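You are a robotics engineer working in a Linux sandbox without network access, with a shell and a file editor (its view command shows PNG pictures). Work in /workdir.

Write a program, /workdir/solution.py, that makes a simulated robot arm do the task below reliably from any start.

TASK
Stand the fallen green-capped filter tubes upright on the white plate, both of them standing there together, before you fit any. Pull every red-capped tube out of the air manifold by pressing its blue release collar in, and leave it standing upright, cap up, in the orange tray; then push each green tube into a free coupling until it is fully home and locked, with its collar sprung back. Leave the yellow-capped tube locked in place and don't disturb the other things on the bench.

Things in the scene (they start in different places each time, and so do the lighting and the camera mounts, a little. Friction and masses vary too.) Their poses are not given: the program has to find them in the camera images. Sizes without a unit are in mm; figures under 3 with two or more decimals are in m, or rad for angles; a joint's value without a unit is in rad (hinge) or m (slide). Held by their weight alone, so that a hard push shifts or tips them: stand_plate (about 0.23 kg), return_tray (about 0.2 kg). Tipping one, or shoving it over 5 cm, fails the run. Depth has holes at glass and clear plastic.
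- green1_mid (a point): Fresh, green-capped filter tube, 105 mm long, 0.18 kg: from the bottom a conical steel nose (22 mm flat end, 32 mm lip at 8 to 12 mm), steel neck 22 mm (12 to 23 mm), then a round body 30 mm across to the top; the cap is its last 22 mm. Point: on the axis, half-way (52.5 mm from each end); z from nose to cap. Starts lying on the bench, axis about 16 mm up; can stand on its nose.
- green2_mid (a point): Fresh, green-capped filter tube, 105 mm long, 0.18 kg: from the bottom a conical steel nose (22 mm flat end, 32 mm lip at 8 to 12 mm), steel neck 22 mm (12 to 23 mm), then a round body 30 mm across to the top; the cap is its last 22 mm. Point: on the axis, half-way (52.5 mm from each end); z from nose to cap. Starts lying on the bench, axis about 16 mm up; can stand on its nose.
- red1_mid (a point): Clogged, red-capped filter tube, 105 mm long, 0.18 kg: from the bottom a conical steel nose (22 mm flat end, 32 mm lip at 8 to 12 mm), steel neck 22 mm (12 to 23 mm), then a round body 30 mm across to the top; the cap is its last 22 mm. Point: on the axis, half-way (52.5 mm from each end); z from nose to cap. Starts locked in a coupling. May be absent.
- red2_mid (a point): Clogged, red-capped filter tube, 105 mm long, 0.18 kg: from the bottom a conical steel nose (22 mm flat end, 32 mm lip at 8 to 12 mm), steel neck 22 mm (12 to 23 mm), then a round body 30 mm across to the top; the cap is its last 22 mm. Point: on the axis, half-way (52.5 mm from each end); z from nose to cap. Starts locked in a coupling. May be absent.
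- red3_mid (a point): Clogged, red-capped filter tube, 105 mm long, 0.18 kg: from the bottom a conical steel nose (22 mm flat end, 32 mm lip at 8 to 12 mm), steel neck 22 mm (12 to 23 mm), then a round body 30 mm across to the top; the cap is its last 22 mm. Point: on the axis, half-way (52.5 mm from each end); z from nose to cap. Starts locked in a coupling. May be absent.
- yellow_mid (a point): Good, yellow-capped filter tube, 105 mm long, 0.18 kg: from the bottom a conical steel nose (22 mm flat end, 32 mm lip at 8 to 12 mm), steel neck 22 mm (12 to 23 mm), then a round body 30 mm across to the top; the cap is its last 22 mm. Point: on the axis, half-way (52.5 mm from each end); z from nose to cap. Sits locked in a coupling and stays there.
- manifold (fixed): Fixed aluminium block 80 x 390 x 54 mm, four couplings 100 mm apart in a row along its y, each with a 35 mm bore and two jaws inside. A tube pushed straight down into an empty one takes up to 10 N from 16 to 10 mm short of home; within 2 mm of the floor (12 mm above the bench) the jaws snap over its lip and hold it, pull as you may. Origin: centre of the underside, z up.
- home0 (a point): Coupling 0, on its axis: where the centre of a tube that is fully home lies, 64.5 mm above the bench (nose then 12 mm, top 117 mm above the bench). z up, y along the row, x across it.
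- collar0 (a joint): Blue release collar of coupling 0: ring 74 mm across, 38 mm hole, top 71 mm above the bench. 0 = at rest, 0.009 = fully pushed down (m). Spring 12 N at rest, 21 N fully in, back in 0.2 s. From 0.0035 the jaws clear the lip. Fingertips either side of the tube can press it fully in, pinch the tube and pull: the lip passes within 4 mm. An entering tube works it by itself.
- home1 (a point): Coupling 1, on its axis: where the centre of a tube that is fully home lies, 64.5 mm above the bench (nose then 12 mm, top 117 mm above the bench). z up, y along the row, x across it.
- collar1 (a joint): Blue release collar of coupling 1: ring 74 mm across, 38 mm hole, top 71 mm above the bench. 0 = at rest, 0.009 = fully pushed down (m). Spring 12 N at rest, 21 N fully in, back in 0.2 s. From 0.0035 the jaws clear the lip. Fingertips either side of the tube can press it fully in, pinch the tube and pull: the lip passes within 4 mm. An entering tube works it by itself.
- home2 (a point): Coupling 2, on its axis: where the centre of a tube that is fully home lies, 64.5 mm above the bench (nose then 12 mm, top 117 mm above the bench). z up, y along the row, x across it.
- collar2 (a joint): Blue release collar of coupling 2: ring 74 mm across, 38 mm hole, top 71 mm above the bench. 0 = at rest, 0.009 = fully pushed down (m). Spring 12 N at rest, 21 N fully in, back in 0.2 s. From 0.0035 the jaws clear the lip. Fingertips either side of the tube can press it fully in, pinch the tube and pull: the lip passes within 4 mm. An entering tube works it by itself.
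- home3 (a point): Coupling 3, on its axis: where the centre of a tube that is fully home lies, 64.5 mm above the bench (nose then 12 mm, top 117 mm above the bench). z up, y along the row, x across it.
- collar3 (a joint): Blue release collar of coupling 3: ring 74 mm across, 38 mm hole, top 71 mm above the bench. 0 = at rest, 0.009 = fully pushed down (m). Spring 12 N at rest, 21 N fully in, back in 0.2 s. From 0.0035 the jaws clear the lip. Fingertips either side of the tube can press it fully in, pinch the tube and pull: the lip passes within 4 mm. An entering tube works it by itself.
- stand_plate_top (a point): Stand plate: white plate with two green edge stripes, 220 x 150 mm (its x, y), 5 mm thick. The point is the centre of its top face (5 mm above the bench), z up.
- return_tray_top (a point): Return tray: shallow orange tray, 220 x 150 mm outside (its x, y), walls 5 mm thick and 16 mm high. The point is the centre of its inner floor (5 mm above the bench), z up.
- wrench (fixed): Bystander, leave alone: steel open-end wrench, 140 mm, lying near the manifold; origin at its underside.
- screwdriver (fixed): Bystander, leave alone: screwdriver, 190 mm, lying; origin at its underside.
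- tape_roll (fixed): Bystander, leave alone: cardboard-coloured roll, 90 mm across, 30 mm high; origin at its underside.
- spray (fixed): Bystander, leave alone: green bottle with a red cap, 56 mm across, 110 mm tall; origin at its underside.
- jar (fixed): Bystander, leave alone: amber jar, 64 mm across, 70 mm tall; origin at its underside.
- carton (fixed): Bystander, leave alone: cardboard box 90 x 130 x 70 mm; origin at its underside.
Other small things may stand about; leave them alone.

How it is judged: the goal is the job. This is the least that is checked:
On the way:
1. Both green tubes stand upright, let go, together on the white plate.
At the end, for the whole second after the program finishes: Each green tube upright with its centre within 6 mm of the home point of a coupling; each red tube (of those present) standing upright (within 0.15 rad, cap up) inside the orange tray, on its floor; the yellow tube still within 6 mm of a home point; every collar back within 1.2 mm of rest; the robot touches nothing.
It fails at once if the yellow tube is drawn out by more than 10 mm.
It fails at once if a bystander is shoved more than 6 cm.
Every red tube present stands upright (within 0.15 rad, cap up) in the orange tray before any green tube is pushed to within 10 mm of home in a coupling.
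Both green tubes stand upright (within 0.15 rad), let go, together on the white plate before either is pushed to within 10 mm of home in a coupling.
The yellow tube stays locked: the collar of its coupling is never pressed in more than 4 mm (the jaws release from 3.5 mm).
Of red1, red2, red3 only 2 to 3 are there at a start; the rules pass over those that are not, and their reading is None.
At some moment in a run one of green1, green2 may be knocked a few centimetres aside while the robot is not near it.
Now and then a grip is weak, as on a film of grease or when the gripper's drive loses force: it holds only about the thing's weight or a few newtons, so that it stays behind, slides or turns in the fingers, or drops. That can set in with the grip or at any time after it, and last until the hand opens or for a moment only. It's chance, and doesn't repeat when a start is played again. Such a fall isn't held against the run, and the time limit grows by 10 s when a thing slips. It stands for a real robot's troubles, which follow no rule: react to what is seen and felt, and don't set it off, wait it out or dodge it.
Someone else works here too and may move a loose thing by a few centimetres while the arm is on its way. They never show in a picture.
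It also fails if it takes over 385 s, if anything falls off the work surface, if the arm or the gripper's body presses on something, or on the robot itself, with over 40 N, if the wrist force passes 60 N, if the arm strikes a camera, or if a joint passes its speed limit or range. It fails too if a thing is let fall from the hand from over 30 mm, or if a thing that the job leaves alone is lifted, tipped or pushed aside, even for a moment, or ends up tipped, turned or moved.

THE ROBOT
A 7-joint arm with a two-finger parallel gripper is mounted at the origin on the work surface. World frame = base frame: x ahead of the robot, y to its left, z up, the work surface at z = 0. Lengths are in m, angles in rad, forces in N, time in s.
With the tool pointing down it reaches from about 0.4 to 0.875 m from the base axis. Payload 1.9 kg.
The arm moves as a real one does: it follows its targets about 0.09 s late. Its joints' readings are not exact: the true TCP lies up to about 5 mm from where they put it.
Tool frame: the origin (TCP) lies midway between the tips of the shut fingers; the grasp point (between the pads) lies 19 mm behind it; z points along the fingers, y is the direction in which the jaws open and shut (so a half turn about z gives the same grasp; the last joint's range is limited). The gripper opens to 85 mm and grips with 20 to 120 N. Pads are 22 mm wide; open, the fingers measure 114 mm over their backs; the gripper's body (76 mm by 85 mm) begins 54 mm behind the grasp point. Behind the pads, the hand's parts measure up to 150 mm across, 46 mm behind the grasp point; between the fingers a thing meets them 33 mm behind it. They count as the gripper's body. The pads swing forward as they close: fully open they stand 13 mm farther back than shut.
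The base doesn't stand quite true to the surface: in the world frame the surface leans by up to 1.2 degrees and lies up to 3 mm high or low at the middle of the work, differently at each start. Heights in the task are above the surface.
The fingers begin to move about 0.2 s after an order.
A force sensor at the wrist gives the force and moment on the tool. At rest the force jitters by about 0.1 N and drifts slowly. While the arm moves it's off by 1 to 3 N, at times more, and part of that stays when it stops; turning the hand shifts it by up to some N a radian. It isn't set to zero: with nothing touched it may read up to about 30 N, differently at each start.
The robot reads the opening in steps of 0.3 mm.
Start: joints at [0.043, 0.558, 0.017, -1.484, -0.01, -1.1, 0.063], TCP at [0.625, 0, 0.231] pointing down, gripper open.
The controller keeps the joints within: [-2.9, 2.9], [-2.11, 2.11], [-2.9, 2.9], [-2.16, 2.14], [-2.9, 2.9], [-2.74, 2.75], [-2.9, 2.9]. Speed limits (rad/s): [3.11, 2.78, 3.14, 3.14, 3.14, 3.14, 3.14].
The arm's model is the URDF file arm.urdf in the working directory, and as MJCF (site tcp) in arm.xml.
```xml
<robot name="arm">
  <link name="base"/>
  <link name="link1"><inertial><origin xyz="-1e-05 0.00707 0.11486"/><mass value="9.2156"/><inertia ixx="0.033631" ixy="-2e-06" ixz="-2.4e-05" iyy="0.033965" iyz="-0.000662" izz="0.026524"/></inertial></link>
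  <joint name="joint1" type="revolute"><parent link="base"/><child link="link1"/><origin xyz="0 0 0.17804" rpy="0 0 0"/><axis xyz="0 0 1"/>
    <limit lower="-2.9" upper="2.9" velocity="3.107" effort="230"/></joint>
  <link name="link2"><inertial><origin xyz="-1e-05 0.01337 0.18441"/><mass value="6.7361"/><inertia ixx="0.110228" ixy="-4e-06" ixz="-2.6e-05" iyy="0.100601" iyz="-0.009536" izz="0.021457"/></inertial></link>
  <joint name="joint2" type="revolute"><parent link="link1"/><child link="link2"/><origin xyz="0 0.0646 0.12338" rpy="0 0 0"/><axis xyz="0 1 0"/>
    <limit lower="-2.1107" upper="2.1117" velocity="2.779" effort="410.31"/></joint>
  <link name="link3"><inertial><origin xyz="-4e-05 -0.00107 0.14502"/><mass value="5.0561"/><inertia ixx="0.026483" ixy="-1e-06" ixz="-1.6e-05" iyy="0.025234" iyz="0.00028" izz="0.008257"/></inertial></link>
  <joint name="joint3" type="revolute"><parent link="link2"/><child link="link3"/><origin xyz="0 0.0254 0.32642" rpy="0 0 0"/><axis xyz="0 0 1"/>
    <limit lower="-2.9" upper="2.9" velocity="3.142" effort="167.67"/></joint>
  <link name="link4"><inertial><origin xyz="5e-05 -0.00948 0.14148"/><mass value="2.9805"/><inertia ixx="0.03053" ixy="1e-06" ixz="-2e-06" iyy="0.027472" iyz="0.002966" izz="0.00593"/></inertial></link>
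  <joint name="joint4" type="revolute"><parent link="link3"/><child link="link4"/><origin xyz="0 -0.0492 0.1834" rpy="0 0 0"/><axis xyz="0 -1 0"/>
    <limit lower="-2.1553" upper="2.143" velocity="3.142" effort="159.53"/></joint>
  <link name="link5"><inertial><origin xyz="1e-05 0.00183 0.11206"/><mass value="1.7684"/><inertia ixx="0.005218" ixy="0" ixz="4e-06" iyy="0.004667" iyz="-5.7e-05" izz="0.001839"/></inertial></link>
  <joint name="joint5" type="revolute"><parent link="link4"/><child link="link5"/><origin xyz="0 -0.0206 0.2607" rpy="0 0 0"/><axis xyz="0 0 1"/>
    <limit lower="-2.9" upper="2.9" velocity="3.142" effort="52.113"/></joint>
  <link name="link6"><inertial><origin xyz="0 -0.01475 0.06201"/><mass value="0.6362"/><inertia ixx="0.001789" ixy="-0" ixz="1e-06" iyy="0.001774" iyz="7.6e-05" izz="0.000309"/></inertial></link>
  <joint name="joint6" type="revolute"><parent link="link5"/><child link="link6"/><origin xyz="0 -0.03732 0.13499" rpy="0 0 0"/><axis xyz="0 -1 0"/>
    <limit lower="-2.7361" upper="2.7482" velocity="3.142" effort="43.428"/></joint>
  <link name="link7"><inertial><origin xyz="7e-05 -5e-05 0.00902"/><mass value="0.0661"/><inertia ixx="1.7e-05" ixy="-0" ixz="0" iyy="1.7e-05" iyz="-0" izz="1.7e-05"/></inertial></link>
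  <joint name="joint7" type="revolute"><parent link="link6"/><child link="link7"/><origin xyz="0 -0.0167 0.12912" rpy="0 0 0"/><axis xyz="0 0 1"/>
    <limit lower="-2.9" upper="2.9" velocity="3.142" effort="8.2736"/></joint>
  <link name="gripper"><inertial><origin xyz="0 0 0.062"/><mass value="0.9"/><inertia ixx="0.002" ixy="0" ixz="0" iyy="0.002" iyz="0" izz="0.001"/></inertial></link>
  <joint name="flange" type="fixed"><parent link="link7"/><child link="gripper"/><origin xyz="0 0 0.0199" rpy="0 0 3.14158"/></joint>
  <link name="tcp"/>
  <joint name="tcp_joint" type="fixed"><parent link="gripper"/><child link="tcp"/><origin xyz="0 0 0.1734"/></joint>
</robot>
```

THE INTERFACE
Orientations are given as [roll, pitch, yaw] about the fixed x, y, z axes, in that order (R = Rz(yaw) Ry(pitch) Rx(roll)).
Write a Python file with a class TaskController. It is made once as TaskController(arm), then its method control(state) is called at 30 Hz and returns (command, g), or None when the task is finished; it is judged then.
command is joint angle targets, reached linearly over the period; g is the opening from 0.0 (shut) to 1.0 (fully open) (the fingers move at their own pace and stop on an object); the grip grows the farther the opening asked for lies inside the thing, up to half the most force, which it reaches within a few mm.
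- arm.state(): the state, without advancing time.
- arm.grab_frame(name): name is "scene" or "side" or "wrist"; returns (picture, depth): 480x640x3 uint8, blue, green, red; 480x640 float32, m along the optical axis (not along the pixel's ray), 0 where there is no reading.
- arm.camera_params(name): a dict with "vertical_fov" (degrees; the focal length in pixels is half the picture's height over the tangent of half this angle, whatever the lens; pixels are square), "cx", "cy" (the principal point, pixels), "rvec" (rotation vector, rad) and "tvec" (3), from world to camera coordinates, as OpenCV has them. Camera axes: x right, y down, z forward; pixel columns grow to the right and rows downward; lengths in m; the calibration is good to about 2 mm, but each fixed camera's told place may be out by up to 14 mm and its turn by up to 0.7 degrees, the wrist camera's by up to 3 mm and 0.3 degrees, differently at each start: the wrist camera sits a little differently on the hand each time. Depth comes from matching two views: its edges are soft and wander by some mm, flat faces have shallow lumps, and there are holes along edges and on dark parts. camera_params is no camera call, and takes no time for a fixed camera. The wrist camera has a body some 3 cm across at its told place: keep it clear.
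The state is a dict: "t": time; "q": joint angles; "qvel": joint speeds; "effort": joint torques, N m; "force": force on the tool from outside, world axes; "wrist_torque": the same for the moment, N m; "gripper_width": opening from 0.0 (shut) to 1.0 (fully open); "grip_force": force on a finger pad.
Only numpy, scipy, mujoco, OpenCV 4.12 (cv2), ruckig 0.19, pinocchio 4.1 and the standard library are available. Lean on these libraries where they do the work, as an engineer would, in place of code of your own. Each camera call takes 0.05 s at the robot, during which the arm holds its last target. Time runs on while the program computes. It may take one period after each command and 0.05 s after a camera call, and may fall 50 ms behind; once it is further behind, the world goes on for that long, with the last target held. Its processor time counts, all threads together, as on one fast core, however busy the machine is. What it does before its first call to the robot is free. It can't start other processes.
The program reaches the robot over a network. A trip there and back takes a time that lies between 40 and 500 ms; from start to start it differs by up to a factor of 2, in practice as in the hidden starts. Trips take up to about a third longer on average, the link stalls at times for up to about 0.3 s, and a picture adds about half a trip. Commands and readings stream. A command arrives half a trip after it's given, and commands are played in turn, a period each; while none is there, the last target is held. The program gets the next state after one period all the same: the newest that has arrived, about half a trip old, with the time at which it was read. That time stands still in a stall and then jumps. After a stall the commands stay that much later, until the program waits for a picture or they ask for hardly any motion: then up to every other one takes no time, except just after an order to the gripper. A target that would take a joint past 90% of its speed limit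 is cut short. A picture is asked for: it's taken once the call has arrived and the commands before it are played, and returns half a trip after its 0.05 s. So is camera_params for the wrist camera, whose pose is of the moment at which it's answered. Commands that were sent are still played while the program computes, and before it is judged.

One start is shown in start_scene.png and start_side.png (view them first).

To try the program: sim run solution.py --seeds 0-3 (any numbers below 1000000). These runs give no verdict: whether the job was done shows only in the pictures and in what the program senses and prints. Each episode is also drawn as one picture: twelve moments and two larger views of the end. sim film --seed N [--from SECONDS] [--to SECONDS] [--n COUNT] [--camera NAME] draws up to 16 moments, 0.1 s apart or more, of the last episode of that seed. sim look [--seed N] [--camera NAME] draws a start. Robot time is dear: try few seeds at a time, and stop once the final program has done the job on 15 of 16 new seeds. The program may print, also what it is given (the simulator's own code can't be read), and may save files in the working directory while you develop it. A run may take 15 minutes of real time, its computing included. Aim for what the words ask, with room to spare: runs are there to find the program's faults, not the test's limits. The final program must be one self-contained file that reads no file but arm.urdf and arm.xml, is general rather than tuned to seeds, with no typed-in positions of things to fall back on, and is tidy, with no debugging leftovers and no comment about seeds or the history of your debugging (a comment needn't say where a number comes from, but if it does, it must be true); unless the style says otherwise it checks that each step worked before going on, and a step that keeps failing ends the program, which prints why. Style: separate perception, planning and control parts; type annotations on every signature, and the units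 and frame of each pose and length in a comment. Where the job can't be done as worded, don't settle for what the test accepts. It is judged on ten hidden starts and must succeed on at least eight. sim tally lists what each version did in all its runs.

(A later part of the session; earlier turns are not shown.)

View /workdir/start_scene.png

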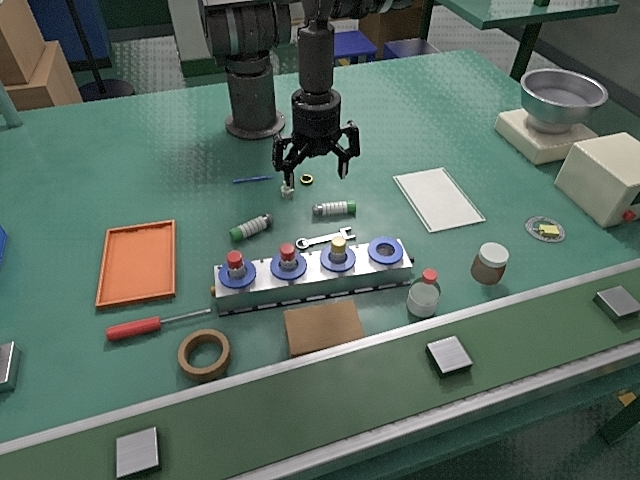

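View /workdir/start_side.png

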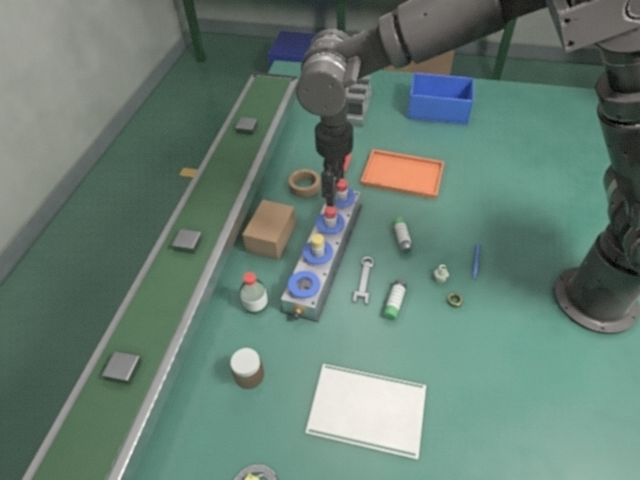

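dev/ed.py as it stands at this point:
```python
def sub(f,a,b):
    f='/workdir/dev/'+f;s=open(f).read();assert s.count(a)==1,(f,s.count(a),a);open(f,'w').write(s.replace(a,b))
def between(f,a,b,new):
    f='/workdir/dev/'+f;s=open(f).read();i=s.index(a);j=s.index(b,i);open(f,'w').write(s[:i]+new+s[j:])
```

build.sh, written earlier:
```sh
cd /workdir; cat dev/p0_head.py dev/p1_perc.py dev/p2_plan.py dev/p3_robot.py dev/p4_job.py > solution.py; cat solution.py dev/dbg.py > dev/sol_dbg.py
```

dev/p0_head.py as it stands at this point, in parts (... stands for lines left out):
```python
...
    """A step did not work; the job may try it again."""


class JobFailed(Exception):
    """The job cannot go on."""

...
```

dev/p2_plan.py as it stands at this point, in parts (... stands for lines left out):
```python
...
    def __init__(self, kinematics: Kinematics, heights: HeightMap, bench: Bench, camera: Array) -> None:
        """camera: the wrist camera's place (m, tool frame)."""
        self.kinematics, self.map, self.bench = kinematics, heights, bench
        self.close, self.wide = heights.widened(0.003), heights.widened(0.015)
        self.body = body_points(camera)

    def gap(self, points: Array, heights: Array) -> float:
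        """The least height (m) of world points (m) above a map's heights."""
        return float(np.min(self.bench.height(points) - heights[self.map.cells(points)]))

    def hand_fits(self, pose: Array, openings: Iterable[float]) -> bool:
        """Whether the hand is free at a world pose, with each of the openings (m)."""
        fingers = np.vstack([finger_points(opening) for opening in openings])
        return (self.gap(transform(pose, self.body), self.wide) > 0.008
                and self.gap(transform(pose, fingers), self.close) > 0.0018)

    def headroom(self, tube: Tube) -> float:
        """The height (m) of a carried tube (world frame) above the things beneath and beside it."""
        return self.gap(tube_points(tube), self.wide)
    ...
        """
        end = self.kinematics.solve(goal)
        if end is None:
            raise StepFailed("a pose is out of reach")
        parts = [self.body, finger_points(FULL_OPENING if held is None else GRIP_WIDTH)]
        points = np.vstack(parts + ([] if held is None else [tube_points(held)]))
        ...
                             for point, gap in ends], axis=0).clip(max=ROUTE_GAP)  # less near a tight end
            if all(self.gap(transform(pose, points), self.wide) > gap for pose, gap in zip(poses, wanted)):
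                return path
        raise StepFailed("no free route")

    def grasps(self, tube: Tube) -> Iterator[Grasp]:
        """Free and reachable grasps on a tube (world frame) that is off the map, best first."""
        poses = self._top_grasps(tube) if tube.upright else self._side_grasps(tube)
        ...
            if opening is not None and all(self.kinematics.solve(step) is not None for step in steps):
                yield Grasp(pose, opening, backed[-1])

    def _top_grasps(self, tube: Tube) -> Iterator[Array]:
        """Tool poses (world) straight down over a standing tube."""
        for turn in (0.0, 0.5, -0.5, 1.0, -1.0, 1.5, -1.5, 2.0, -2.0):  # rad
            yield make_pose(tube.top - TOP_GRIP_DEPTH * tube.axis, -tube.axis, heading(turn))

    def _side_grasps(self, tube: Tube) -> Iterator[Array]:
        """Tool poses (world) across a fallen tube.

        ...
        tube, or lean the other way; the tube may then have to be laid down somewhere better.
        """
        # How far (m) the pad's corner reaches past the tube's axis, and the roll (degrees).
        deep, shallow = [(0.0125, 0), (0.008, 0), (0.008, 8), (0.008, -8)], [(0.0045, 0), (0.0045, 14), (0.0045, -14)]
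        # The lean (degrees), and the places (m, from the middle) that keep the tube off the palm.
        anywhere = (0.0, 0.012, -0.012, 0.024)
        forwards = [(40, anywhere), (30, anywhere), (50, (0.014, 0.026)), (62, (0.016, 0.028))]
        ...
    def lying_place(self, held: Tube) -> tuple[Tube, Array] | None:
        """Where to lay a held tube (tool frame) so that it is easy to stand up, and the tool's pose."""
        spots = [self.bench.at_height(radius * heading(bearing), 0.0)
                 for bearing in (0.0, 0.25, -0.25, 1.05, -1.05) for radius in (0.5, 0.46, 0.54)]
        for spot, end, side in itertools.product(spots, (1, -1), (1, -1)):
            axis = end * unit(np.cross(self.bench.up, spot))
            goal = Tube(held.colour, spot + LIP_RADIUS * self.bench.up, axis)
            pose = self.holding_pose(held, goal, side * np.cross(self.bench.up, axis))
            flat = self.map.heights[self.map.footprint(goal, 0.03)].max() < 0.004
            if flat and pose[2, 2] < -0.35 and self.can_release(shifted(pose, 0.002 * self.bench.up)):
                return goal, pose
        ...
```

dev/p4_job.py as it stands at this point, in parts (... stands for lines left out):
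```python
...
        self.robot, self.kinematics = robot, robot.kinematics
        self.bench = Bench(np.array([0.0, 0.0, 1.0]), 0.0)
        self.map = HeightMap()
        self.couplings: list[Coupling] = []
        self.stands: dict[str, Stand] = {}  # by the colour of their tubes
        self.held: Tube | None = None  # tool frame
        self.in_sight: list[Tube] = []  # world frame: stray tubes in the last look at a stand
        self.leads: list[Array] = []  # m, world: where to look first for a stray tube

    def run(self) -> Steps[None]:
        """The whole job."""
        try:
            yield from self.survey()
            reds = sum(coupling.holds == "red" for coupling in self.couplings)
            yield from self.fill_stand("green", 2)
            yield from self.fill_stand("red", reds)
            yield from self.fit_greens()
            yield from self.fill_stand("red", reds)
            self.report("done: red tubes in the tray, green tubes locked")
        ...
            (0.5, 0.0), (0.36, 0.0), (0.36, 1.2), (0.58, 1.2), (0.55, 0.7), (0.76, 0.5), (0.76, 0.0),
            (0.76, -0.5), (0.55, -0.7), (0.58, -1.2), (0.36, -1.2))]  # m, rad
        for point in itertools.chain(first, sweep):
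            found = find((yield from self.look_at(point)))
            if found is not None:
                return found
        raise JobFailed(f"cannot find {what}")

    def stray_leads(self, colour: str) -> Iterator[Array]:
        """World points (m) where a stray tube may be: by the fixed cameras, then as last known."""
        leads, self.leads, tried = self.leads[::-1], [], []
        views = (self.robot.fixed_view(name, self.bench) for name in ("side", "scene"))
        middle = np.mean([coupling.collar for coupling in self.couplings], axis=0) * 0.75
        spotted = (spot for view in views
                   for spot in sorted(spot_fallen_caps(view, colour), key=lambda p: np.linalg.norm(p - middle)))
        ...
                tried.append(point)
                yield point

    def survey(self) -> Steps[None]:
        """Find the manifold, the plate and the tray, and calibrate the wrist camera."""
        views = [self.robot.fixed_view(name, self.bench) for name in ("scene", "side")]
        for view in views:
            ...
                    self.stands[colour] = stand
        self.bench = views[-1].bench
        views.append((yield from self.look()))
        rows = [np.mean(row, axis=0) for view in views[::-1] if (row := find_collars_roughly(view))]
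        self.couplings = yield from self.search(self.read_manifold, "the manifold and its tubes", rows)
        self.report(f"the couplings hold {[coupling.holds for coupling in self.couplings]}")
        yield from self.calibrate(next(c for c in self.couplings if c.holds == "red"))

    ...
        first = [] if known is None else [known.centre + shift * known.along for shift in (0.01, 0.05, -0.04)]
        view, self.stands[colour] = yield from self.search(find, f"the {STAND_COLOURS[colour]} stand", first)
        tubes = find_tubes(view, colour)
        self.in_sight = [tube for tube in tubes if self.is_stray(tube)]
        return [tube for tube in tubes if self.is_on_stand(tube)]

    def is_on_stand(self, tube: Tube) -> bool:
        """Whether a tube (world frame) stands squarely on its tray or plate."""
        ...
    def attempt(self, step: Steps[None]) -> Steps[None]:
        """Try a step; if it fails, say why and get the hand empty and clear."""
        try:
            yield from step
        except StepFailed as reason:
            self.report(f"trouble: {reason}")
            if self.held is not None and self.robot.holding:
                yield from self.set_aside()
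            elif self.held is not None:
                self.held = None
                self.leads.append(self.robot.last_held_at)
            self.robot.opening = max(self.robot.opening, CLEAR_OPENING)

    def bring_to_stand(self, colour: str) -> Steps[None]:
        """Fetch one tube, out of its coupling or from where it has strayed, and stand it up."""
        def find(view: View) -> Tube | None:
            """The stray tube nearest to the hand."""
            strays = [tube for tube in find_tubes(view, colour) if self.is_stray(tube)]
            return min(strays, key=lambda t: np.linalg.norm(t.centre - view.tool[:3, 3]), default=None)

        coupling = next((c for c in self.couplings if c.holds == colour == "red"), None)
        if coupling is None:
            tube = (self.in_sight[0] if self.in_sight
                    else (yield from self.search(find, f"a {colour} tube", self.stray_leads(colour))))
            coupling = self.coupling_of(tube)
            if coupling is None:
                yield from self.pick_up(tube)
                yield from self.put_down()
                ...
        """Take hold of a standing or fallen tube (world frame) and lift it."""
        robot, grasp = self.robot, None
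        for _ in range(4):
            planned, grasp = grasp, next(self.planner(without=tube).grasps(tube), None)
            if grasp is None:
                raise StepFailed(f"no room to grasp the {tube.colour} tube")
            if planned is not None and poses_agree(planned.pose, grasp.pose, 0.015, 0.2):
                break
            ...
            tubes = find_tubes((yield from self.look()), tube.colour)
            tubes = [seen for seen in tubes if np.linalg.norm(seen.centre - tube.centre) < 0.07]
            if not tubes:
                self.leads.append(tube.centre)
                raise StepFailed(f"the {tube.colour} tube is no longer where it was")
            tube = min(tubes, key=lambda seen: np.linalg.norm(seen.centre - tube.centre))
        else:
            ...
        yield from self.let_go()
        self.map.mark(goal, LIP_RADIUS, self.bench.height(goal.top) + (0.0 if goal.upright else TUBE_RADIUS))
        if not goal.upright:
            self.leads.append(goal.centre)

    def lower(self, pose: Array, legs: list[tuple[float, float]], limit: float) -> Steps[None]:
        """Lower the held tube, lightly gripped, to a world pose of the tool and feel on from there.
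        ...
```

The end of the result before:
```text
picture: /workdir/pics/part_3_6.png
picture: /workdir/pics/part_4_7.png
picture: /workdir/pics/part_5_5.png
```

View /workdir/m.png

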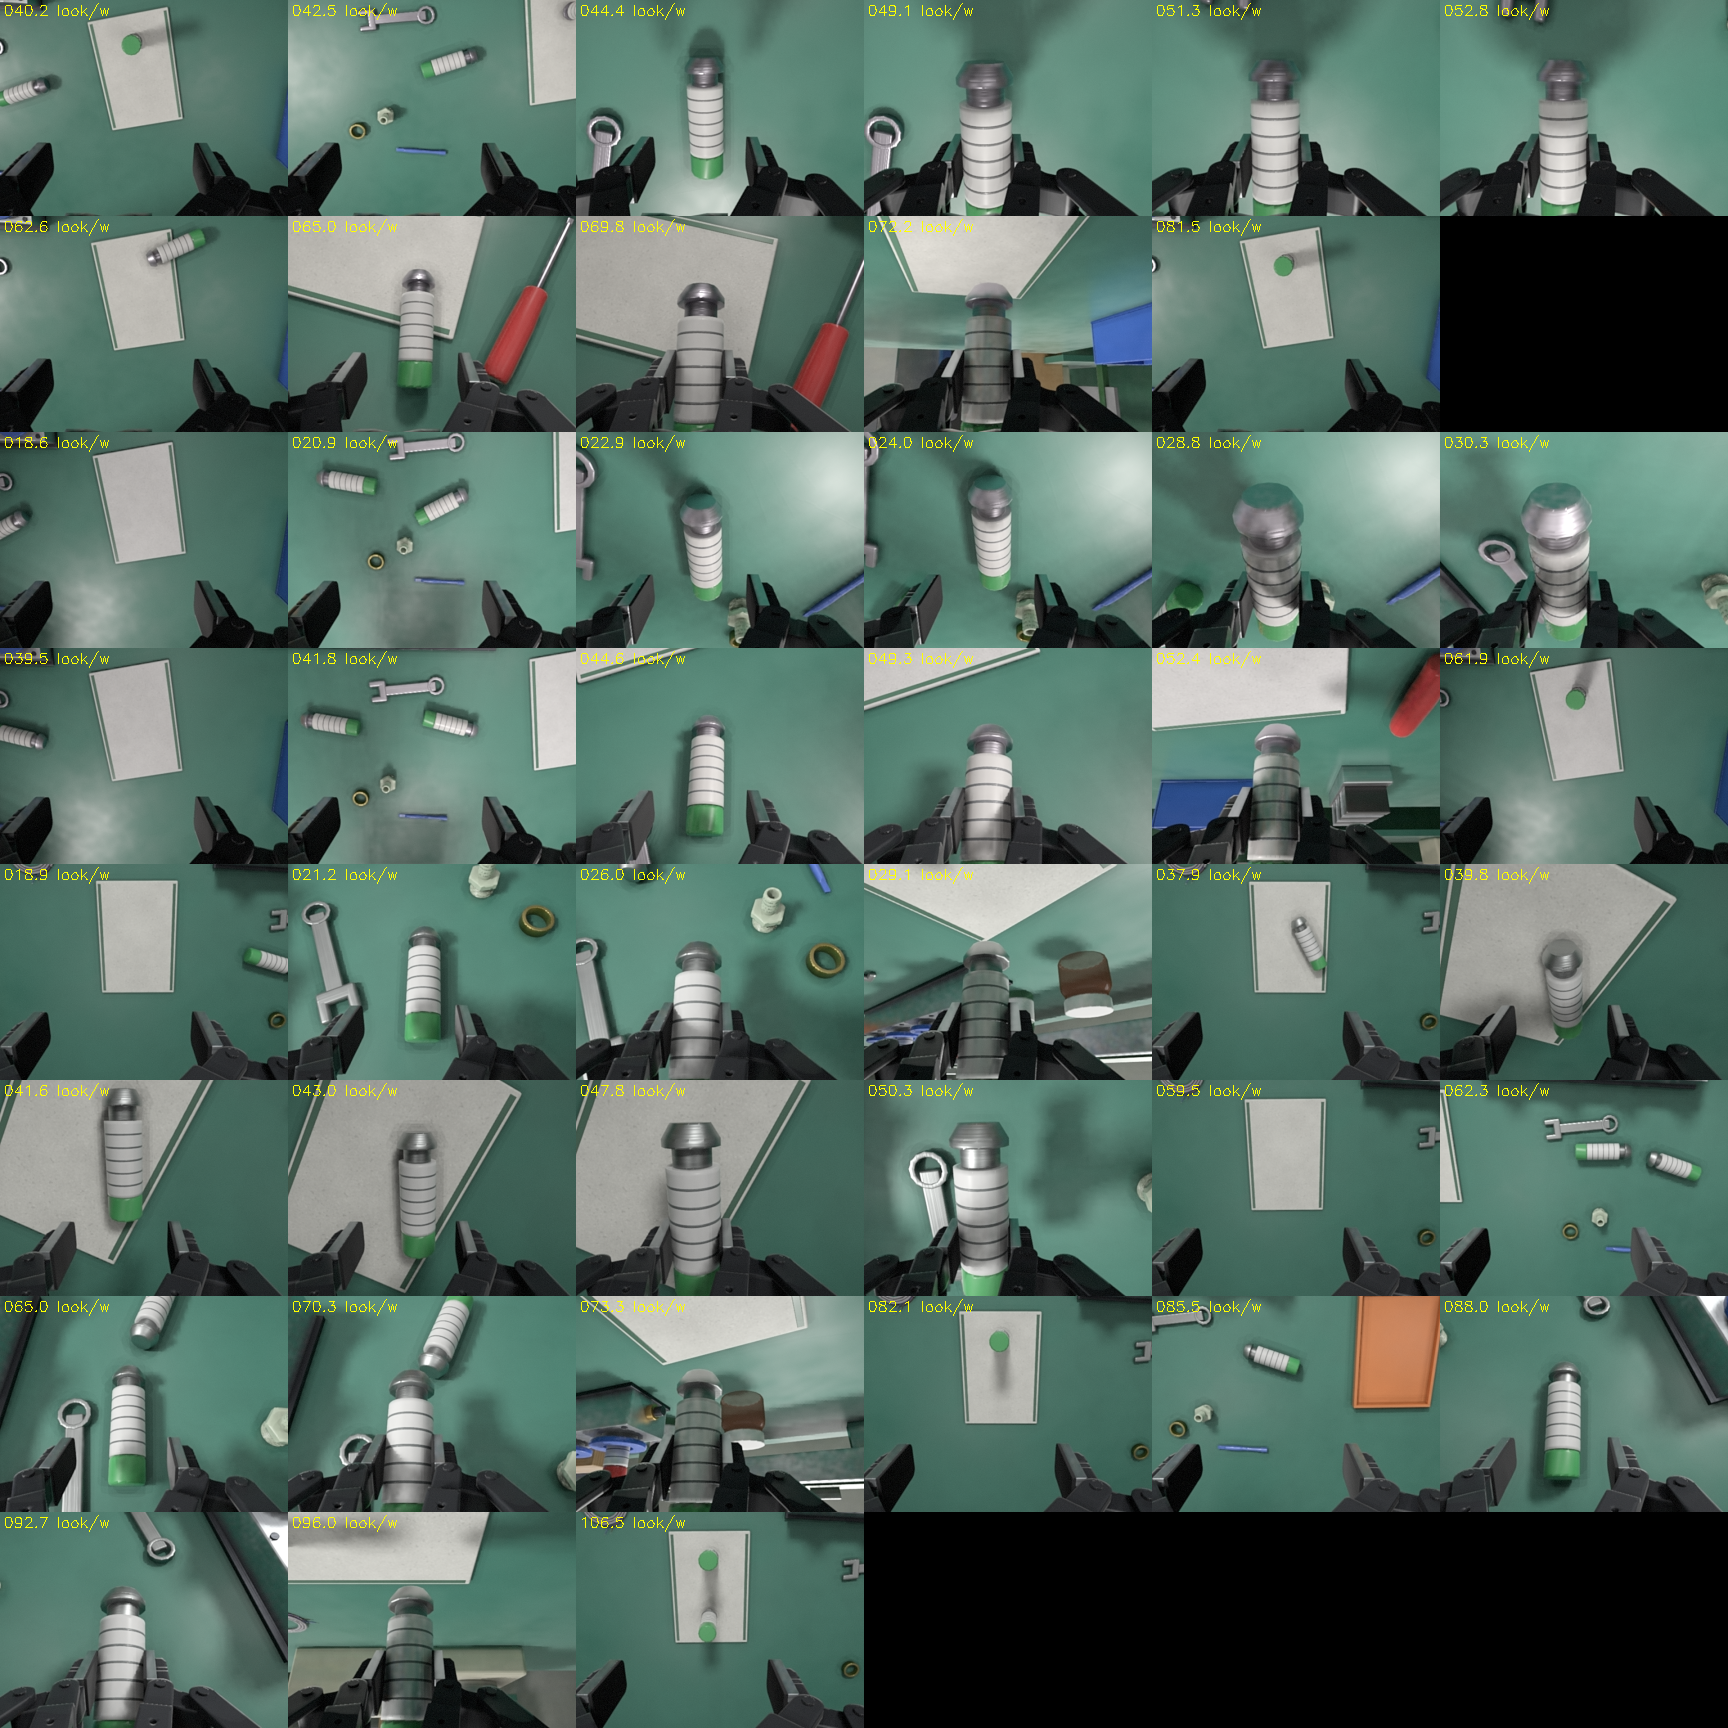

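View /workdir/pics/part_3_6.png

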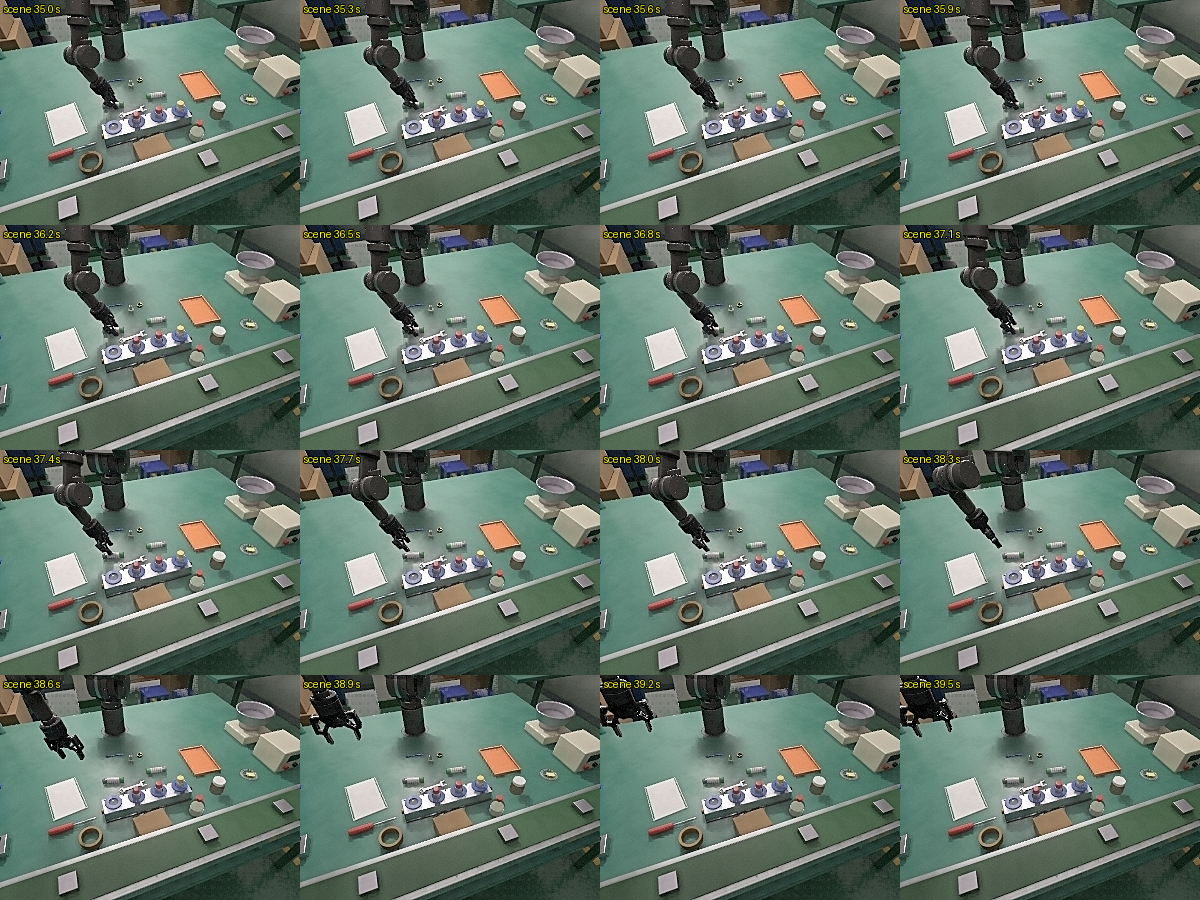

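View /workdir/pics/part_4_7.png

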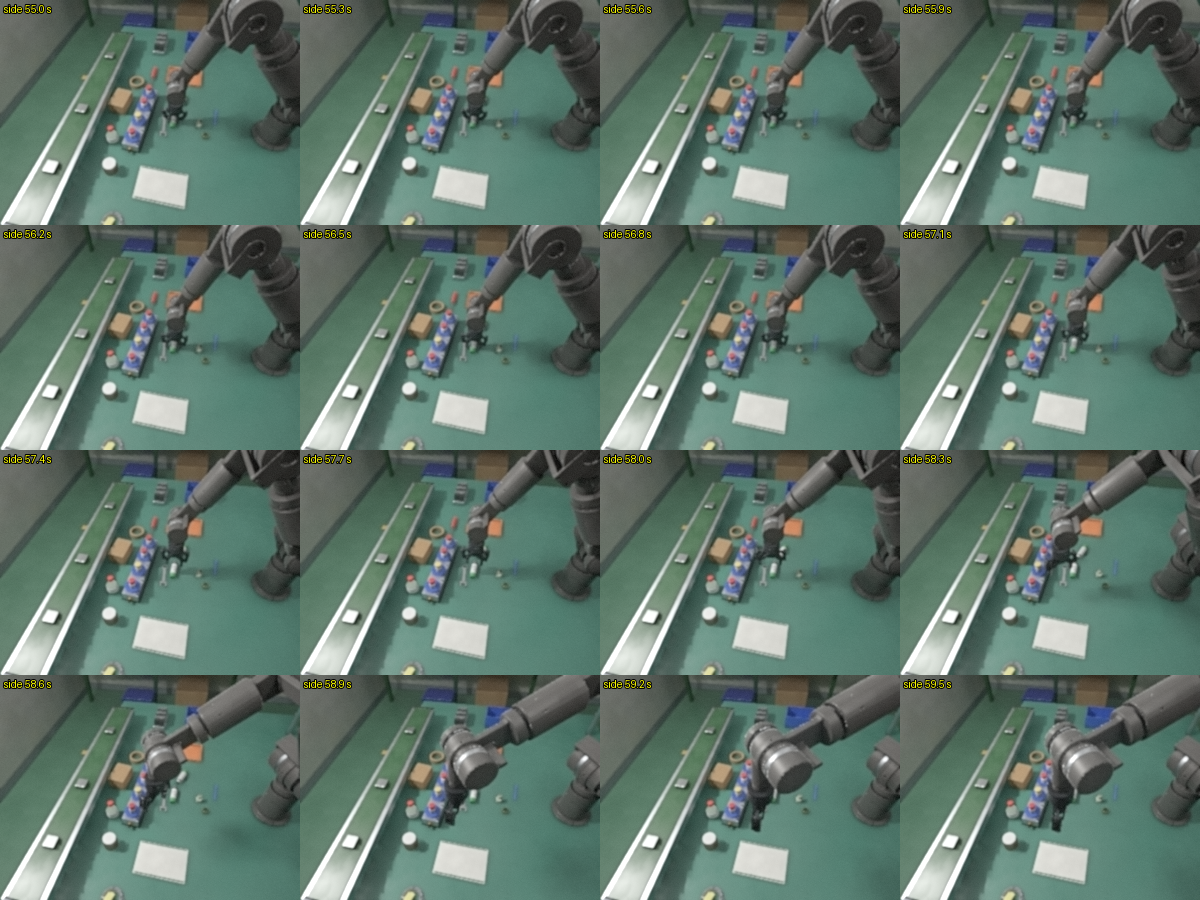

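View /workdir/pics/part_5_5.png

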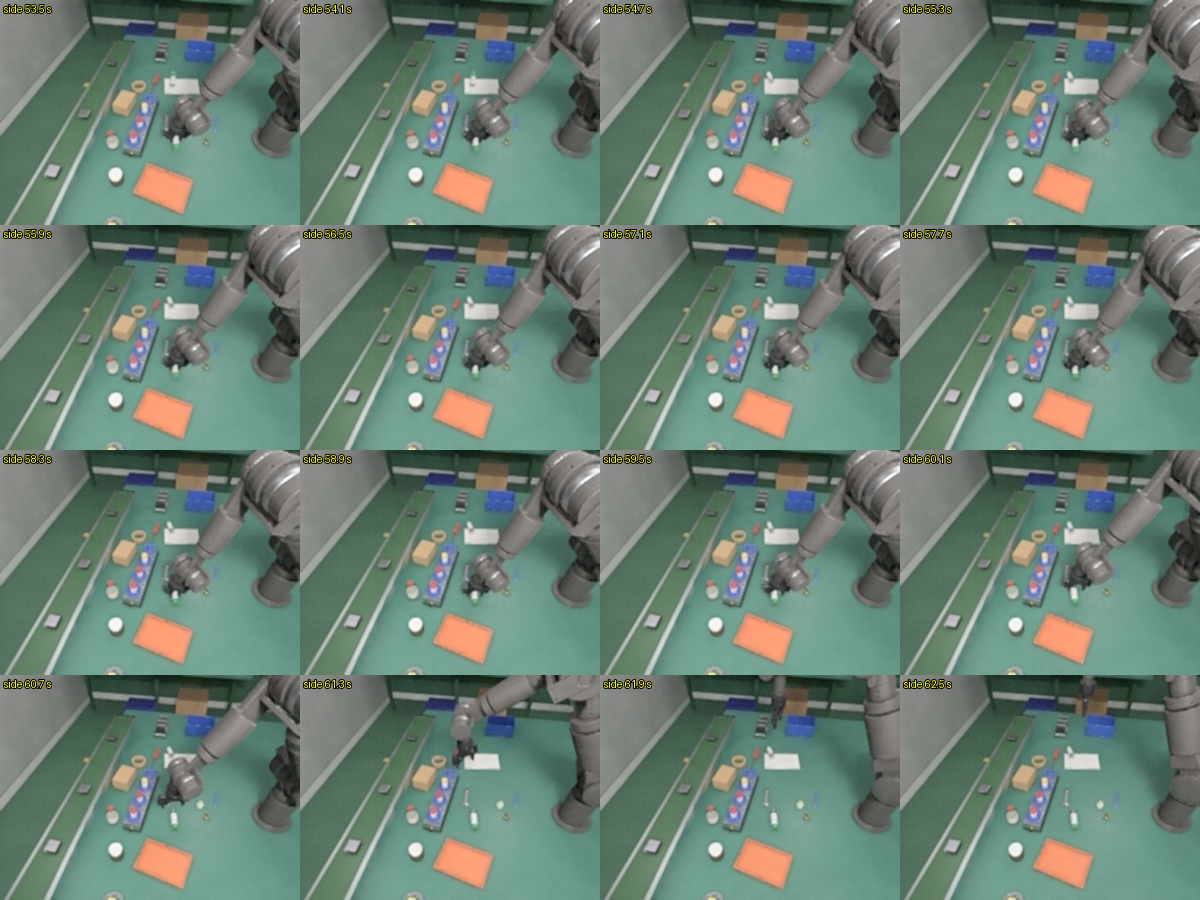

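```bash
cd /workdir; python3 - <<'E'
import sys;sys.path.insert(0,'dev')
from ed import *
H='p0_head.py';P='p1_perc.py';L='p2_plan.py';J='p4_job.py'
sub(H,'class JobFailed','''class NoRoute(StepFailed):
    """The arm cannot get to a pose."""


class JobFailed''')
sub(L,'raise StepFailed("a pose is out of reach")','raise NoRoute("a pose is out of reach")')
sub(L,'raise StepFailed("no free route")','raise NoRoute("no free route")')
sub(L,'''        self.close, self.wide = heights.widened(0.003), heights.widened(0.015)
''','''        self.close, self.roomy, self.wide = (heights.widened(margin) for margin in (0.003, 0.009, 0.015))
''')
between(L,'    def hand_fits(','    def headroom','''    def hand_fits(self, pose: Array, openings: Iterable[float], tight: bool = False) -> bool:
        """Whether the hand is free at a world pose with each of the openings (m).

        tight: with the small margins that only a calibrated camera allows.
        """
        fingers = transform(pose, np.vstack([finger_points(opening) for opening in openings]))
        free = self.gap(fingers, self.close) > 0.0018 if tight else self.gap(fingers, self.roomy) > 0.0035
        return free and self.gap(transform(pose, self.body), self.wide) > 0.008

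''')
between(L,'    def grasps(','    def _top_grasps','''    def grasp(self, tube: Tube, calibrated: bool) -> Grasp | None:
        """The best free and reachable grasp on a tube (world frame) that is off the map."""
        for tight in (False, True) if calibrated else (False,):
            for pose in self._top_grasps(tube) if tube.upright else self._side_grasps(tube, tight):
                backed = [shifted(pose, -distance * pose[:3, 2]) for distance in (0.02, 0.04, 0.065)]
                opening = next((opening for opening in (CLEAR_OPENING, 0.044)
                                if self.hand_fits(pose, (opening, (opening + GRIP_WIDTH) / 2, GRIP_WIDTH), tight)
                                and all(self.hand_fits(step, (opening,), tight) for step in backed)), None)
                steps = (pose, backed[-1], shifted(pose, HOVER * self.bench.up))
                if opening is not None and all(self.kinematics.solve(step) is not None for step in steps):
                    return Grasp(pose, opening, backed[-1])
        return None

''')
sub(L,'def _side_grasps(self, tube: Tube)','def _side_grasps(self, tube: Tube, tight: bool)')
between(L,'        deep, shallow =','        # The lean (degrees)','''        deep = [(0.011, 0), (0.009, 0)] + tight * [(0.008, 8), (0.008, -8)]
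        shallow = tight * [(0.0045, 0), (0.0045, 14), (0.0045, -14)]
''')
between(L,'        for spot, end, side in','            axis = end','''        for room, spot, end, side in itertools.product((0.055, 0.03), spots, (1, -1), (1, -1)):
''')
sub(L,'self.map.footprint(goal, 0.03)','self.map.footprint(goal, room)')
sub(L,'for bearing in (0.0, 0.25, -0.25, 1.05, -1.05) for radius in (0.5, 0.46, 0.54)]','for bearing in (0.0, 0.2, -0.2, 0.3, -0.3, 1.1, -1.1) for radius in (0.48, 0.52, 0.45)]')
between(J,'        self.in_sight: list','    def run(','''        self.strays: list[Tube] = []  # world frame: stray tubes that have been seen
        self.leads: list[Array] = []  # m, world: where a tube was last seen or held

''')
between(J,'            yield from self.survey()','            yield from self.fill_stand("red", reds)','''            yield from self.survey_bench()
            yield from self.fill_stand("green", 2)
            yield from self.survey_manifold()
            reds = sum(coupling.holds == "red" for coupling in self.couplings)
''')
sub(J,'''            found = find((yield from self.look_at(point)))
''','''            try:
                found = find((yield from self.look_at(point)))
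            except NoRoute:
                continue
''')
sub(J,'np.mean([coupling.collar for coupling in self.couplings], axis=0) * 0.75','np.mean([stand.centre for stand in self.stands.values()], axis=0)')
sub(J,'''    def survey(self) -> Steps[None]:
        """Find the manifold, the plate and the tray, and calibrate the wrist camera."""''','''    def survey_bench(self) -> Steps[None]:
        """Map the bench, and find the manifold, the plate and the tray roughly."""''')
between(J,'        rows = [np.mean','        self.report(f"the couplings','''        self.rows = [np.mean(row, axis=0) for view in views[::-1] if (row := find_collars_roughly(view))]

    def survey_manifold(self) -> Steps[None]:
        """Find the couplings and what they hold, and calibrate the wrist camera; only once."""
        if self.couplings:
            return
        self.couplings = yield from self.search(self.read_manifold, "the manifold and its tubes", self.rows)
''')
sub(J,'''        self.couplings: list[Coupling] = []
''','''        self.rows: list[Array] = []  # m, world: the middle of the manifold, by each camera that saw it
        self.couplings: list[Coupling] = []
''')
sub(J,'''        self.in_sight = [tube for tube in tubes if self.is_stray(tube)]
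        return [tube for tube in tubes if self.is_on_stand(tube)]
''','''        self.note_strays(tubes)
        return [tube for tube in tubes if self.is_on_stand(tube)]

    def note_strays(self, tubes: list[Tube]) -> bool:
        """Remember the strays among some tubes (world frame); whether there were any."""
        fresh = [tube for tube in tubes if self.is_stray(tube)]
        self.strays = fresh + [old for old in self.strays
                               if all(np.linalg.norm(old.centre - new.centre) > 0.06 for new in fresh)]
        return bool(fresh)
''')
sub(J,'''            self.robot.opening = max(self.robot.opening, CLEAR_OPENING)
''','''            self.robot.opening = max(self.robot.opening, CLEAR_OPENING)
            yield from self.survey_manifold()  # a calibrated camera allows tighter grasps
''')
between(J,'        def find(view: View) -> Tube | None:','        coupling = next((c for','')
between(J,'            tube = (self.in_sight','            coupling = self.coupling_of(tube)\n            if coupling is None','''            if not any(tube.colour == colour for tube in self.strays):
                yield from self.search(lambda view: self.note_strays(find_tubes(view, colour)) or None,
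                                       f"a {colour} tube", self.stray_leads(colour))
            # A tube whose cap points away from the base is the easiest to stand up.
            tube = max((tube for tube in self.strays if tube.colour == colour), key=lambda t: t.axis @ t.centre)
            self.strays = [other for other in self.strays if other is not tube]
''')
sub(J,'next(self.planner(without=tube).grasps(tube), None)','self.planner(without=tube).grasp(tube, bool(self.couplings))')
sub(J,'''                raise StepFailed(f"no room to grasp''','''                self.leads.append(tube.centre)
                raise StepFailed(f"no room to grasp''')
sub(J,'''            self.leads.append(goal.centre)
''','''            self.strays.append(goal)
''')
sub(J,'''        try:
            yield from step
        except StepFailed as reason:
''','''        try:
            yield from step
        except StepFailed as reason:
            self.strays = []
''')
E
sh dev/build.sh
cat > dev/wait.py <<'E'

def _run(self):
    try:
        yield from self.survey_bench()
        yield from self.look_at(np.array([.4,-.0,0])*0+.55*heading(0))
        yield from self.robot.wait(62)
        yield from self.fill_stand('green',2)
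    except (JobFailed,StepFailed) as e:self.report(f'giving up {e}')
Job.run=_run
_g=Planner.grasp
def _grasp(self,t,c):
    g=_g(self,t,c);print('      tube',t.centre.round(3),t.axis.round(2),'->',g and (t.seen_from(g.pose).axis.round(2),t.seen_from(g.pose).centre.round(4),g.opening));return g
Planner.grasp=_grasp
E
cat dev/sol_dbg.py dev/wait.py > dev/sol_wait.py; rm -rf data/r2247*; sim run dev/sol_wait.py --seeds 1,2,8,9,10,11,12,13 | grep -v "contact at\|delay\|drawn"
```

```text
seed 1: ran (134.68 s, 2.0 s of it while the program computed)
  peaks (forces smoothed over 0.04 s; joint_speed as a share of its limit): {'wrist_N': 13.82, 'joint_speed': 0.53}; upsets: ['green2 knocked at 38.7 s']
  printed:
    DIR data/r225501202_30724
     67.4 s  0 of 2 green tubes on their stand
          tube [0.117 0.271 0.025] [-0.25 -0.97 -0.  ] -> (array([-0.74,  0.  ,  0.67]), array([ 0.    ,  0.    , -0.0054]), 0.058)
     72.0 s  trouble: the green tube is no longer where it was
     75.0 s  the couplings hold ['red', None, 'yellow', 'red']
     91.1 s  0 of 2 green tubes on their stand
          tube [0.119 0.269 0.024] [-0.23 -0.97 -0.02] -> (array([-0.74, -0.  ,  0.67]), array([ 0.    ,  0.    , -0.0054]), 0.058)
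     95.8 s  trouble: the green tube is no longer where it was
     98.1 s  0 of 2 green tubes on their stand
          tube [0.12  0.268 0.024] [-0.24 -0.97 -0.02] -> (array([-0.74, -0.  ,  0.67]), array([ 0.    ,  0.    , -0.0054]), 0.058)
    102.8 s  trouble: the green tube is no longer where it was
    105.1 s  0 of 2 green tubes on their stand
          tube [0.119 0.268 0.024] [-0.23 -0.97 -0.02] -> (array([-0.74, -0.  ,  0.67]), array([ 0.    , -0.    , -0.0054]), 0.058)
    109.8 s  trouble: the green tube is no longer where it was
    112.1 s  0 of 2 green tubes on their stand
          tube [0.12  0.268 0.024] [-0.25 -0.97 -0.01] -> (array([-0.74, -0.  ,  0.67]), array([-0.    ,  0.    , -0.0054]), 0.058)
    116.8 s  trouble: the green tube is no longer where it was
    119.2 s  0 of 2 green tubes on their stand
          tube [0.12  0.268 0.024] [-0.25 -0.97 -0.01] -> (array([-0.74,  0.  ,  0.67]), array([-0.    ,  0.    , -0.0054]), 0.058)
    123.8 s  trouble: the green tube is no longer where it was
    126.2 s  0 of 2 green tubes on their stand
          tube [0.119 0.268 0.024] [-0.24 -0.97 -0.02] -> (array([-0.74,  0.  ,  0.67]), array([ 0.    ,  0.    , -0.0054]), 0.058)
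    130.8 s  trouble: the green tube is no longer where it was
    133.2 s  0 of 2 green tubes on their stand
    133.2 s  giving up the green tubes keep failing to stand
seed 2: ran (134.72 s, 1.88 s of it while the program computed)
  peaks (forces smoothed over 0.04 s; joint_speed as a share of its limit): {'wrist_N': 17.93, 'joint_speed': 0.53}; upsets: ['green2 knocked at 51.5 s', 'green1 was moved 19 mm at 68.8 s']
  printed:
    DIR data/r225501202_30727
     67.4 s  0 of 2 green tubes on their stand
          tube [0.484 0.135 0.017] [ 0.09  1.   -0.  ] -> (array([-0.77, -0.  , -0.64]), array([ 0.    ,  0.    , -0.0056]), 0.058)
          tube [0.498 0.132 0.012] [0.08 1.   0.  ] -> (array([-0.77, -0.  , -0.64]), array([ 0.    ,  0.    , -0.0056]), 0.058)
     87.8 s  1 of 2 green tubes on their stand
          tube [ 0.301 -0.09   0.012] [ 0.01 -1.   -0.03] -> None
     90.8 s  trouble: no room to grasp the green tube
     93.0 s  the couplings hold ['red', 'red', 'yellow', 'red']
    109.0 s  1 of 2 green tubes on their stand
          tube [ 0.303 -0.089  0.011] [-0.01 -1.   -0.02] -> (array([-0.77, -0.  , -0.64]), array([-0.    , -0.    , -0.0017]), 0.058)
          tube [ 0.303 -0.09   0.011] [-0.01 -1.   -0.02] -> (array([-0.77,  0.  , -0.64]), array([-0.    , -0.    , -0.0017]), 0.058)
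    133.2 s  2 of 2 green tubes on their stand
seed 8: ran (147.24 s, 2.47 s of it while the program computed)
  peaks (forces smoothed over 0.04 s; joint_speed as a share of its limit): {'wrist_N': 14.89, 'joint_speed': 0.53}; upsets: ['green2 knocked at 15.1 s', 'green1 was moved 16 mm at 70.1 s']
  printed:
    DIR data/r225501201_30728
     66.6 s  0 of 2 green tubes on their stand
          tube [ 0.477 -0.093  0.018] [ 0.13  0.99 -0.03] -> (array([-0.77, -0.  , -0.64]), array([-0.    ,  0.    , -0.0056]), 0.058)
          tube [ 0.487 -0.075  0.015] [ 0.12  0.99 -0.01] -> (array([-0.77,  0.  , -0.64]), array([ 0.    ,  0.    , -0.0056]), 0.058)
          tube [ 0.487 -0.075  0.014] [ 0.12  0.99 -0.01] -> (array([-0.77,  0.  , -0.64]), array([ 0.    ,  0.    , -0.0056]), 0.058)
     88.8 s  1 of 2 green tubes on their stand
          tube [0.348 0.201 0.016] [-0.45 -0.89  0.01] -> (array([-0.91,  0.  ,  0.42]), array([-0.0109,  0.    , -0.0002]), 0.058)
     91.7 s  trouble: the green tube is no longer where it was
     93.9 s  the couplings hold ['yellow', None, 'red', 'red']
    108.6 s  1 of 2 green tubes on their stand
          tube [0.349 0.204 0.016] [-0.41 -0.91 -0.  ] -> (array([-0.91, -0.  ,  0.42]), array([ 0.    ,  0.    , -0.0075]), 0.058)
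    113.2 s  trouble: the green tube is no longer where it was
    116.0 s  1 of 2 green tubes on their stand
          tube [0.35  0.204 0.017] [-0.4  -0.92 -0.01] -> (array([-0.91, -0.  ,  0.42]), array([ 0.    ,  0.    , -0.0075]), 0.058)
    120.7 s  trouble: the green tube is no longer where it was
    123.5 s  1 of 2 green tubes on their stand
          tube [0.35  0.204 0.017] [-0.41 -0.91 -0.01] -> (array([-0.91,  0.  ,  0.42]), array([-0.    , -0.    , -0.0075]), 0.058)
    128.1 s  trouble: the green tube is no longer where it was
    130.9 s  1 of 2 green tubes on their stand
          tube [0.35  0.204 0.017] [-0.4  -0.92 -0.01] -> (array([-0.91, -0.  ,  0.42]), array([ 0.    , -0.    , -0.0075]), 0.058)
    135.6 s  trouble: the green tube is no longer where it was
    138.3 s  1 of 2 green tubes on their stand
          tube [0.35  0.204 0.017] [-0.41 -0.91 -0.01] -> (array([-0.91,  0.  ,  0.42]), array([ 0.    ,  0.    , -0.0075]), 0.058)
    143.0 s  trouble: the green tube is no longer where it was
    145.8 s  1 of 2 green tubes on their stand
    145.8 s  giving up the green tubes keep failing to stand
seed 9: ran (127.17 s, 2.23 s of it while the program computed)
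  peaks (forces smoothed over 0.04 s; joint_speed as a share of its limit): {'wrist_N': 15.57, 'joint_speed': 0.53}; upsets: ['green2 knocked at 37.9 s', 'green1 was moved 22 mm at 70.3 s']
  printed:
    DIR data/r225501340_30725
     66.4 s  0 of 2 green tubes on their stand
          tube [0.48  0.131 0.016] [ 0.42  0.91 -0.02] -> (array([-0.77,  0.  , -0.64]), array([ 0.    ,  0.    , -0.0056]), 0.058)
          tube [0.459 0.124 0.015] [ 0.41  0.91 -0.03] -> (array([-0.77,  0.  , -0.64]), array([ 0.    ,  0.    , -0.0056]), 0.058)
          tube [0.458 0.124 0.015] [ 0.41  0.91 -0.02] -> (array([-0.77,  0.  , -0.64]), array([-0.    , -0.    , -0.0056]), 0.058)
     88.7 s  1 of 2 green tubes on their stand
          tube [ 0.278 -0.045  0.019] [-0.13 -0.99  0.  ] -> None
     88.7 s  trouble: no room to grasp the green tube
     90.7 s  the couplings hold [None, 'yellow', 'red', 'red']
    105.1 s  1 of 2 green tubes on their stand
          tube [ 0.274 -0.041  0.019] [-0.1 -1.   0. ] -> (array([-0.64,  0.  , -0.77]), array([0.0167, 0.    , 0.0201]), 0.058)
          tube [ 0.271 -0.038  0.018] [-0.09 -1.    0.  ] -> (array([-0.64,  0.  , -0.77]), array([ 0.009 , -0.    ,  0.0164]), 0.058)
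    125.7 s  2 of 2 green tubes on their stand
seed 10: ran (131.49 s, 1.68 s of it while the program computed)
  peaks (forces smoothed over 0.04 s; joint_speed as a share of its limit): {'wrist_N': 24.16, 'joint_speed': 0.53}; upsets: ['green1 knocked at 15.7 s']
  printed:
    DIR data/r225628863_3636
     66.7 s  0 of 2 green tubes on their stand
          tube [0.561 0.109 0.024] [ 0.17  0.98 -0.1 ] -> (array([-1.,  0.,  0.]), array([-0.012 , -0.    , -0.0115]), 0.058)
          tube [0.561 0.112 0.022] [ 0.18  0.98 -0.11] -> (array([-1.,  0., -0.]), array([-0.012 , -0.    , -0.0115]), 0.058)
     87.0 s  0 of 2 green tubes on their stand
          tube [0.471 0.095 0.02 ] [ 0.2  -0.98 -0.01] -> (array([-0.77, -0.  , -0.64]), array([ 0.    ,  0.    , -0.0056]), 0.058)
          tube [0.467 0.094 0.015] [ 0.19 -0.98 -0.02] -> (array([-0.77, -0.  , -0.64]), array([ 0.    ,  0.    , -0.0056]), 0.058)
    106.9 s  1 of 2 green tubes on their stand
          tube [ 0.465 -0.126  0.018] [ 0.15 -0.99 -0.01] -> (array([-0.77, -0.  , -0.64]), array([ 0.    ,  0.    , -0.0056]), 0.058)
          tube [ 0.461 -0.13   0.015] [ 0.16 -0.99 -0.02] -> (array([-0.77, -0.  , -0.64]), array([ 0.    , -0.    , -0.0056]), 0.058)
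    130.0 s  2 of 2 green tubes on their stand
seed 11: ran (111.78 s, 0.91 s of it while the program computed)
  peaks (forces smoothed over 0.04 s; joint_speed as a share of its limit): {'wrist_N': 22.13, 'joint_speed': 0.53}; upsets: ['green2 knocked at 22.5 s']
  printed:
    DIR data/r225629482_3686
     67.0 s  0 of 2 green tubes on their stand
          tube [ 0.526 -0.152  0.014] [ 0.13 -0.99  0.01] -> (array([-0.47,  0.  , -0.88]), array([ 0.0131, -0.    ,  0.0258]), 0.058)
          tube [ 0.527 -0.148  0.009] [ 0.1  -0.99  0.  ] -> (array([-0.47, -0.  , -0.88]), array([0.0131, 0.    , 0.0215]), 0.058)
     86.5 s  1 of 2 green tubes on their stand
          tube [0.464 0.135 0.014] [ 0.32  0.95 -0.02] -> (array([-0.77,  0.  , -0.64]), array([ 0.    ,  0.    , -0.0056]), 0.058)
          tube [0.464 0.142 0.008] [ 0.34  0.94 -0.01] -> (array([-0.77,  0.  , -0.64]), array([ 0.    , -0.    , -0.0056]), 0.058)
    110.3 s  2 of 2 green tubes on their stand
seed 12: ran (147.33 s, 2.38 s of it while the program computed)
  peaks (forces smoothed over 0.04 s; joint_speed as a share of its limit): {'wrist_N': 20.76, 'joint_speed': 0.53}; upsets: ['green1 knocked at 14.6 s']
  printed:
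    DIR data/r225634365_4250
     67.1 s  0 of 2 green tubes on their stand
          tube [ 0.564 -0.06   0.027] [ 0.18  0.98 -0.01] -> None
     69.7 s  trouble: no room to grasp the green tube
     71.4 s  the couplings hold ['yellow', 'red', 'red', 'red']
     86.7 s  0 of 2 green tubes on their stand
          tube [ 0.565 -0.062  0.025] [ 0.17  0.98 -0.01] -> (array([-1., -0., -0.]), array([ 0.    ,  0.    , -0.0085]), 0.058)
          tube [ 0.564 -0.053  0.024] [ 0.19  0.98 -0.  ] -> (array([-1.,  0., -0.]), array([-0.    ,  0.    , -0.0085]), 0.058)
    107.5 s  0 of 2 green tubes on their stand
          tube [ 0.458 -0.142  0.017] [ 0.3   0.96 -0.  ] -> (array([ 0.77, -0.  , -0.64]), array([ 0.0092,  0.    , -0.0133]), 0.058)
          tube [ 0.455 -0.142  0.014] [ 0.29  0.96 -0.01] -> (array([ 0.77,  0.  , -0.64]), array([-0.    , -0.    , -0.0056]), 0.058)
    126.9 s  1 of 2 green tubes on their stand
          tube [0.488 0.09  0.014] [ 0.11 -0.99 -0.01] -> (array([-0.77, -0.  , -0.64]), array([-0.    ,  0.    , -0.0056]), 0.058)
          tube [0.483 0.092 0.012] [ 0.11 -0.99  0.  ] -> (array([-0.77, -0.  , -0.64]), array([ 0.    , -0.    , -0.0056]), 0.058)
    145.9 s  2 of 2 green tubes on their stand
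seed 13: ran (132.83 s, 1.89 s of it while the program computed)
  peaks (forces smoothed over 0.04 s; joint_speed as a share of its limit): {'wrist_N': 16.14, 'joint_speed': 0.53}; upsets: ['green1 knocked at 46.8 s', 'green1 was moved 32 mm at 67.6 s']
  printed:
    DIR data/r225638737_4549
     66.7 s  0 of 2 green tubes on their stand
          tube [0.447 0.192 0.022] [ 0.46  0.89 -0.01] -> (array([ 0.77,  0.  , -0.64]), array([-0.    ,  0.    , -0.0056]), 0.058)
          tube [0.424 0.162 0.019] [ 0.46  0.89 -0.01] -> (array([ 0.77, -0.  , -0.64]), array([ 0.    ,  0.    , -0.0056]), 0.058)
          tube [0.425 0.163 0.019] [0.47 0.88 0.  ] -> (array([ 0.77,  0.  , -0.64]), array([ 0.    ,  0.    , -0.0056]), 0.058)
     74.4 s  trouble: the green tube slipped out of the hand
     76.4 s  the couplings hold [None, 'red', 'red', 'yellow']
     91.5 s  0 of 2 green tubes on their stand
          tube [0.432 0.169 0.018] [ 0.49  0.87 -0.02] -> (array([ 0.77, -0.  , -0.64]), array([ 0.    ,  0.    , -0.0056]), 0.058)
          tube [0.425 0.163 0.017] [ 0.48  0.88 -0.01] -> (array([ 0.77,  0.  , -0.64]), array([ 0.    ,  0.    , -0.0056]), 0.058)
    109.0 s  1 of 2 green tubes on their stand
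          tube [ 0.49  -0.126  0.018] [ 0.46 -0.89 -0.02] -> (array([-0.77,  0.  , -0.64]), array([ 0.    , -0.    , -0.0056]), 0.058)
          tube [ 0.487 -0.124  0.016] [ 0.45 -0.89 -0.02] -> (array([-0.77,  0.  , -0.64]), array([-0.    ,  0.    , -0.0056]), 0.058)
    131.4 s  2 of 2 green tubes on their stand
8 run
```

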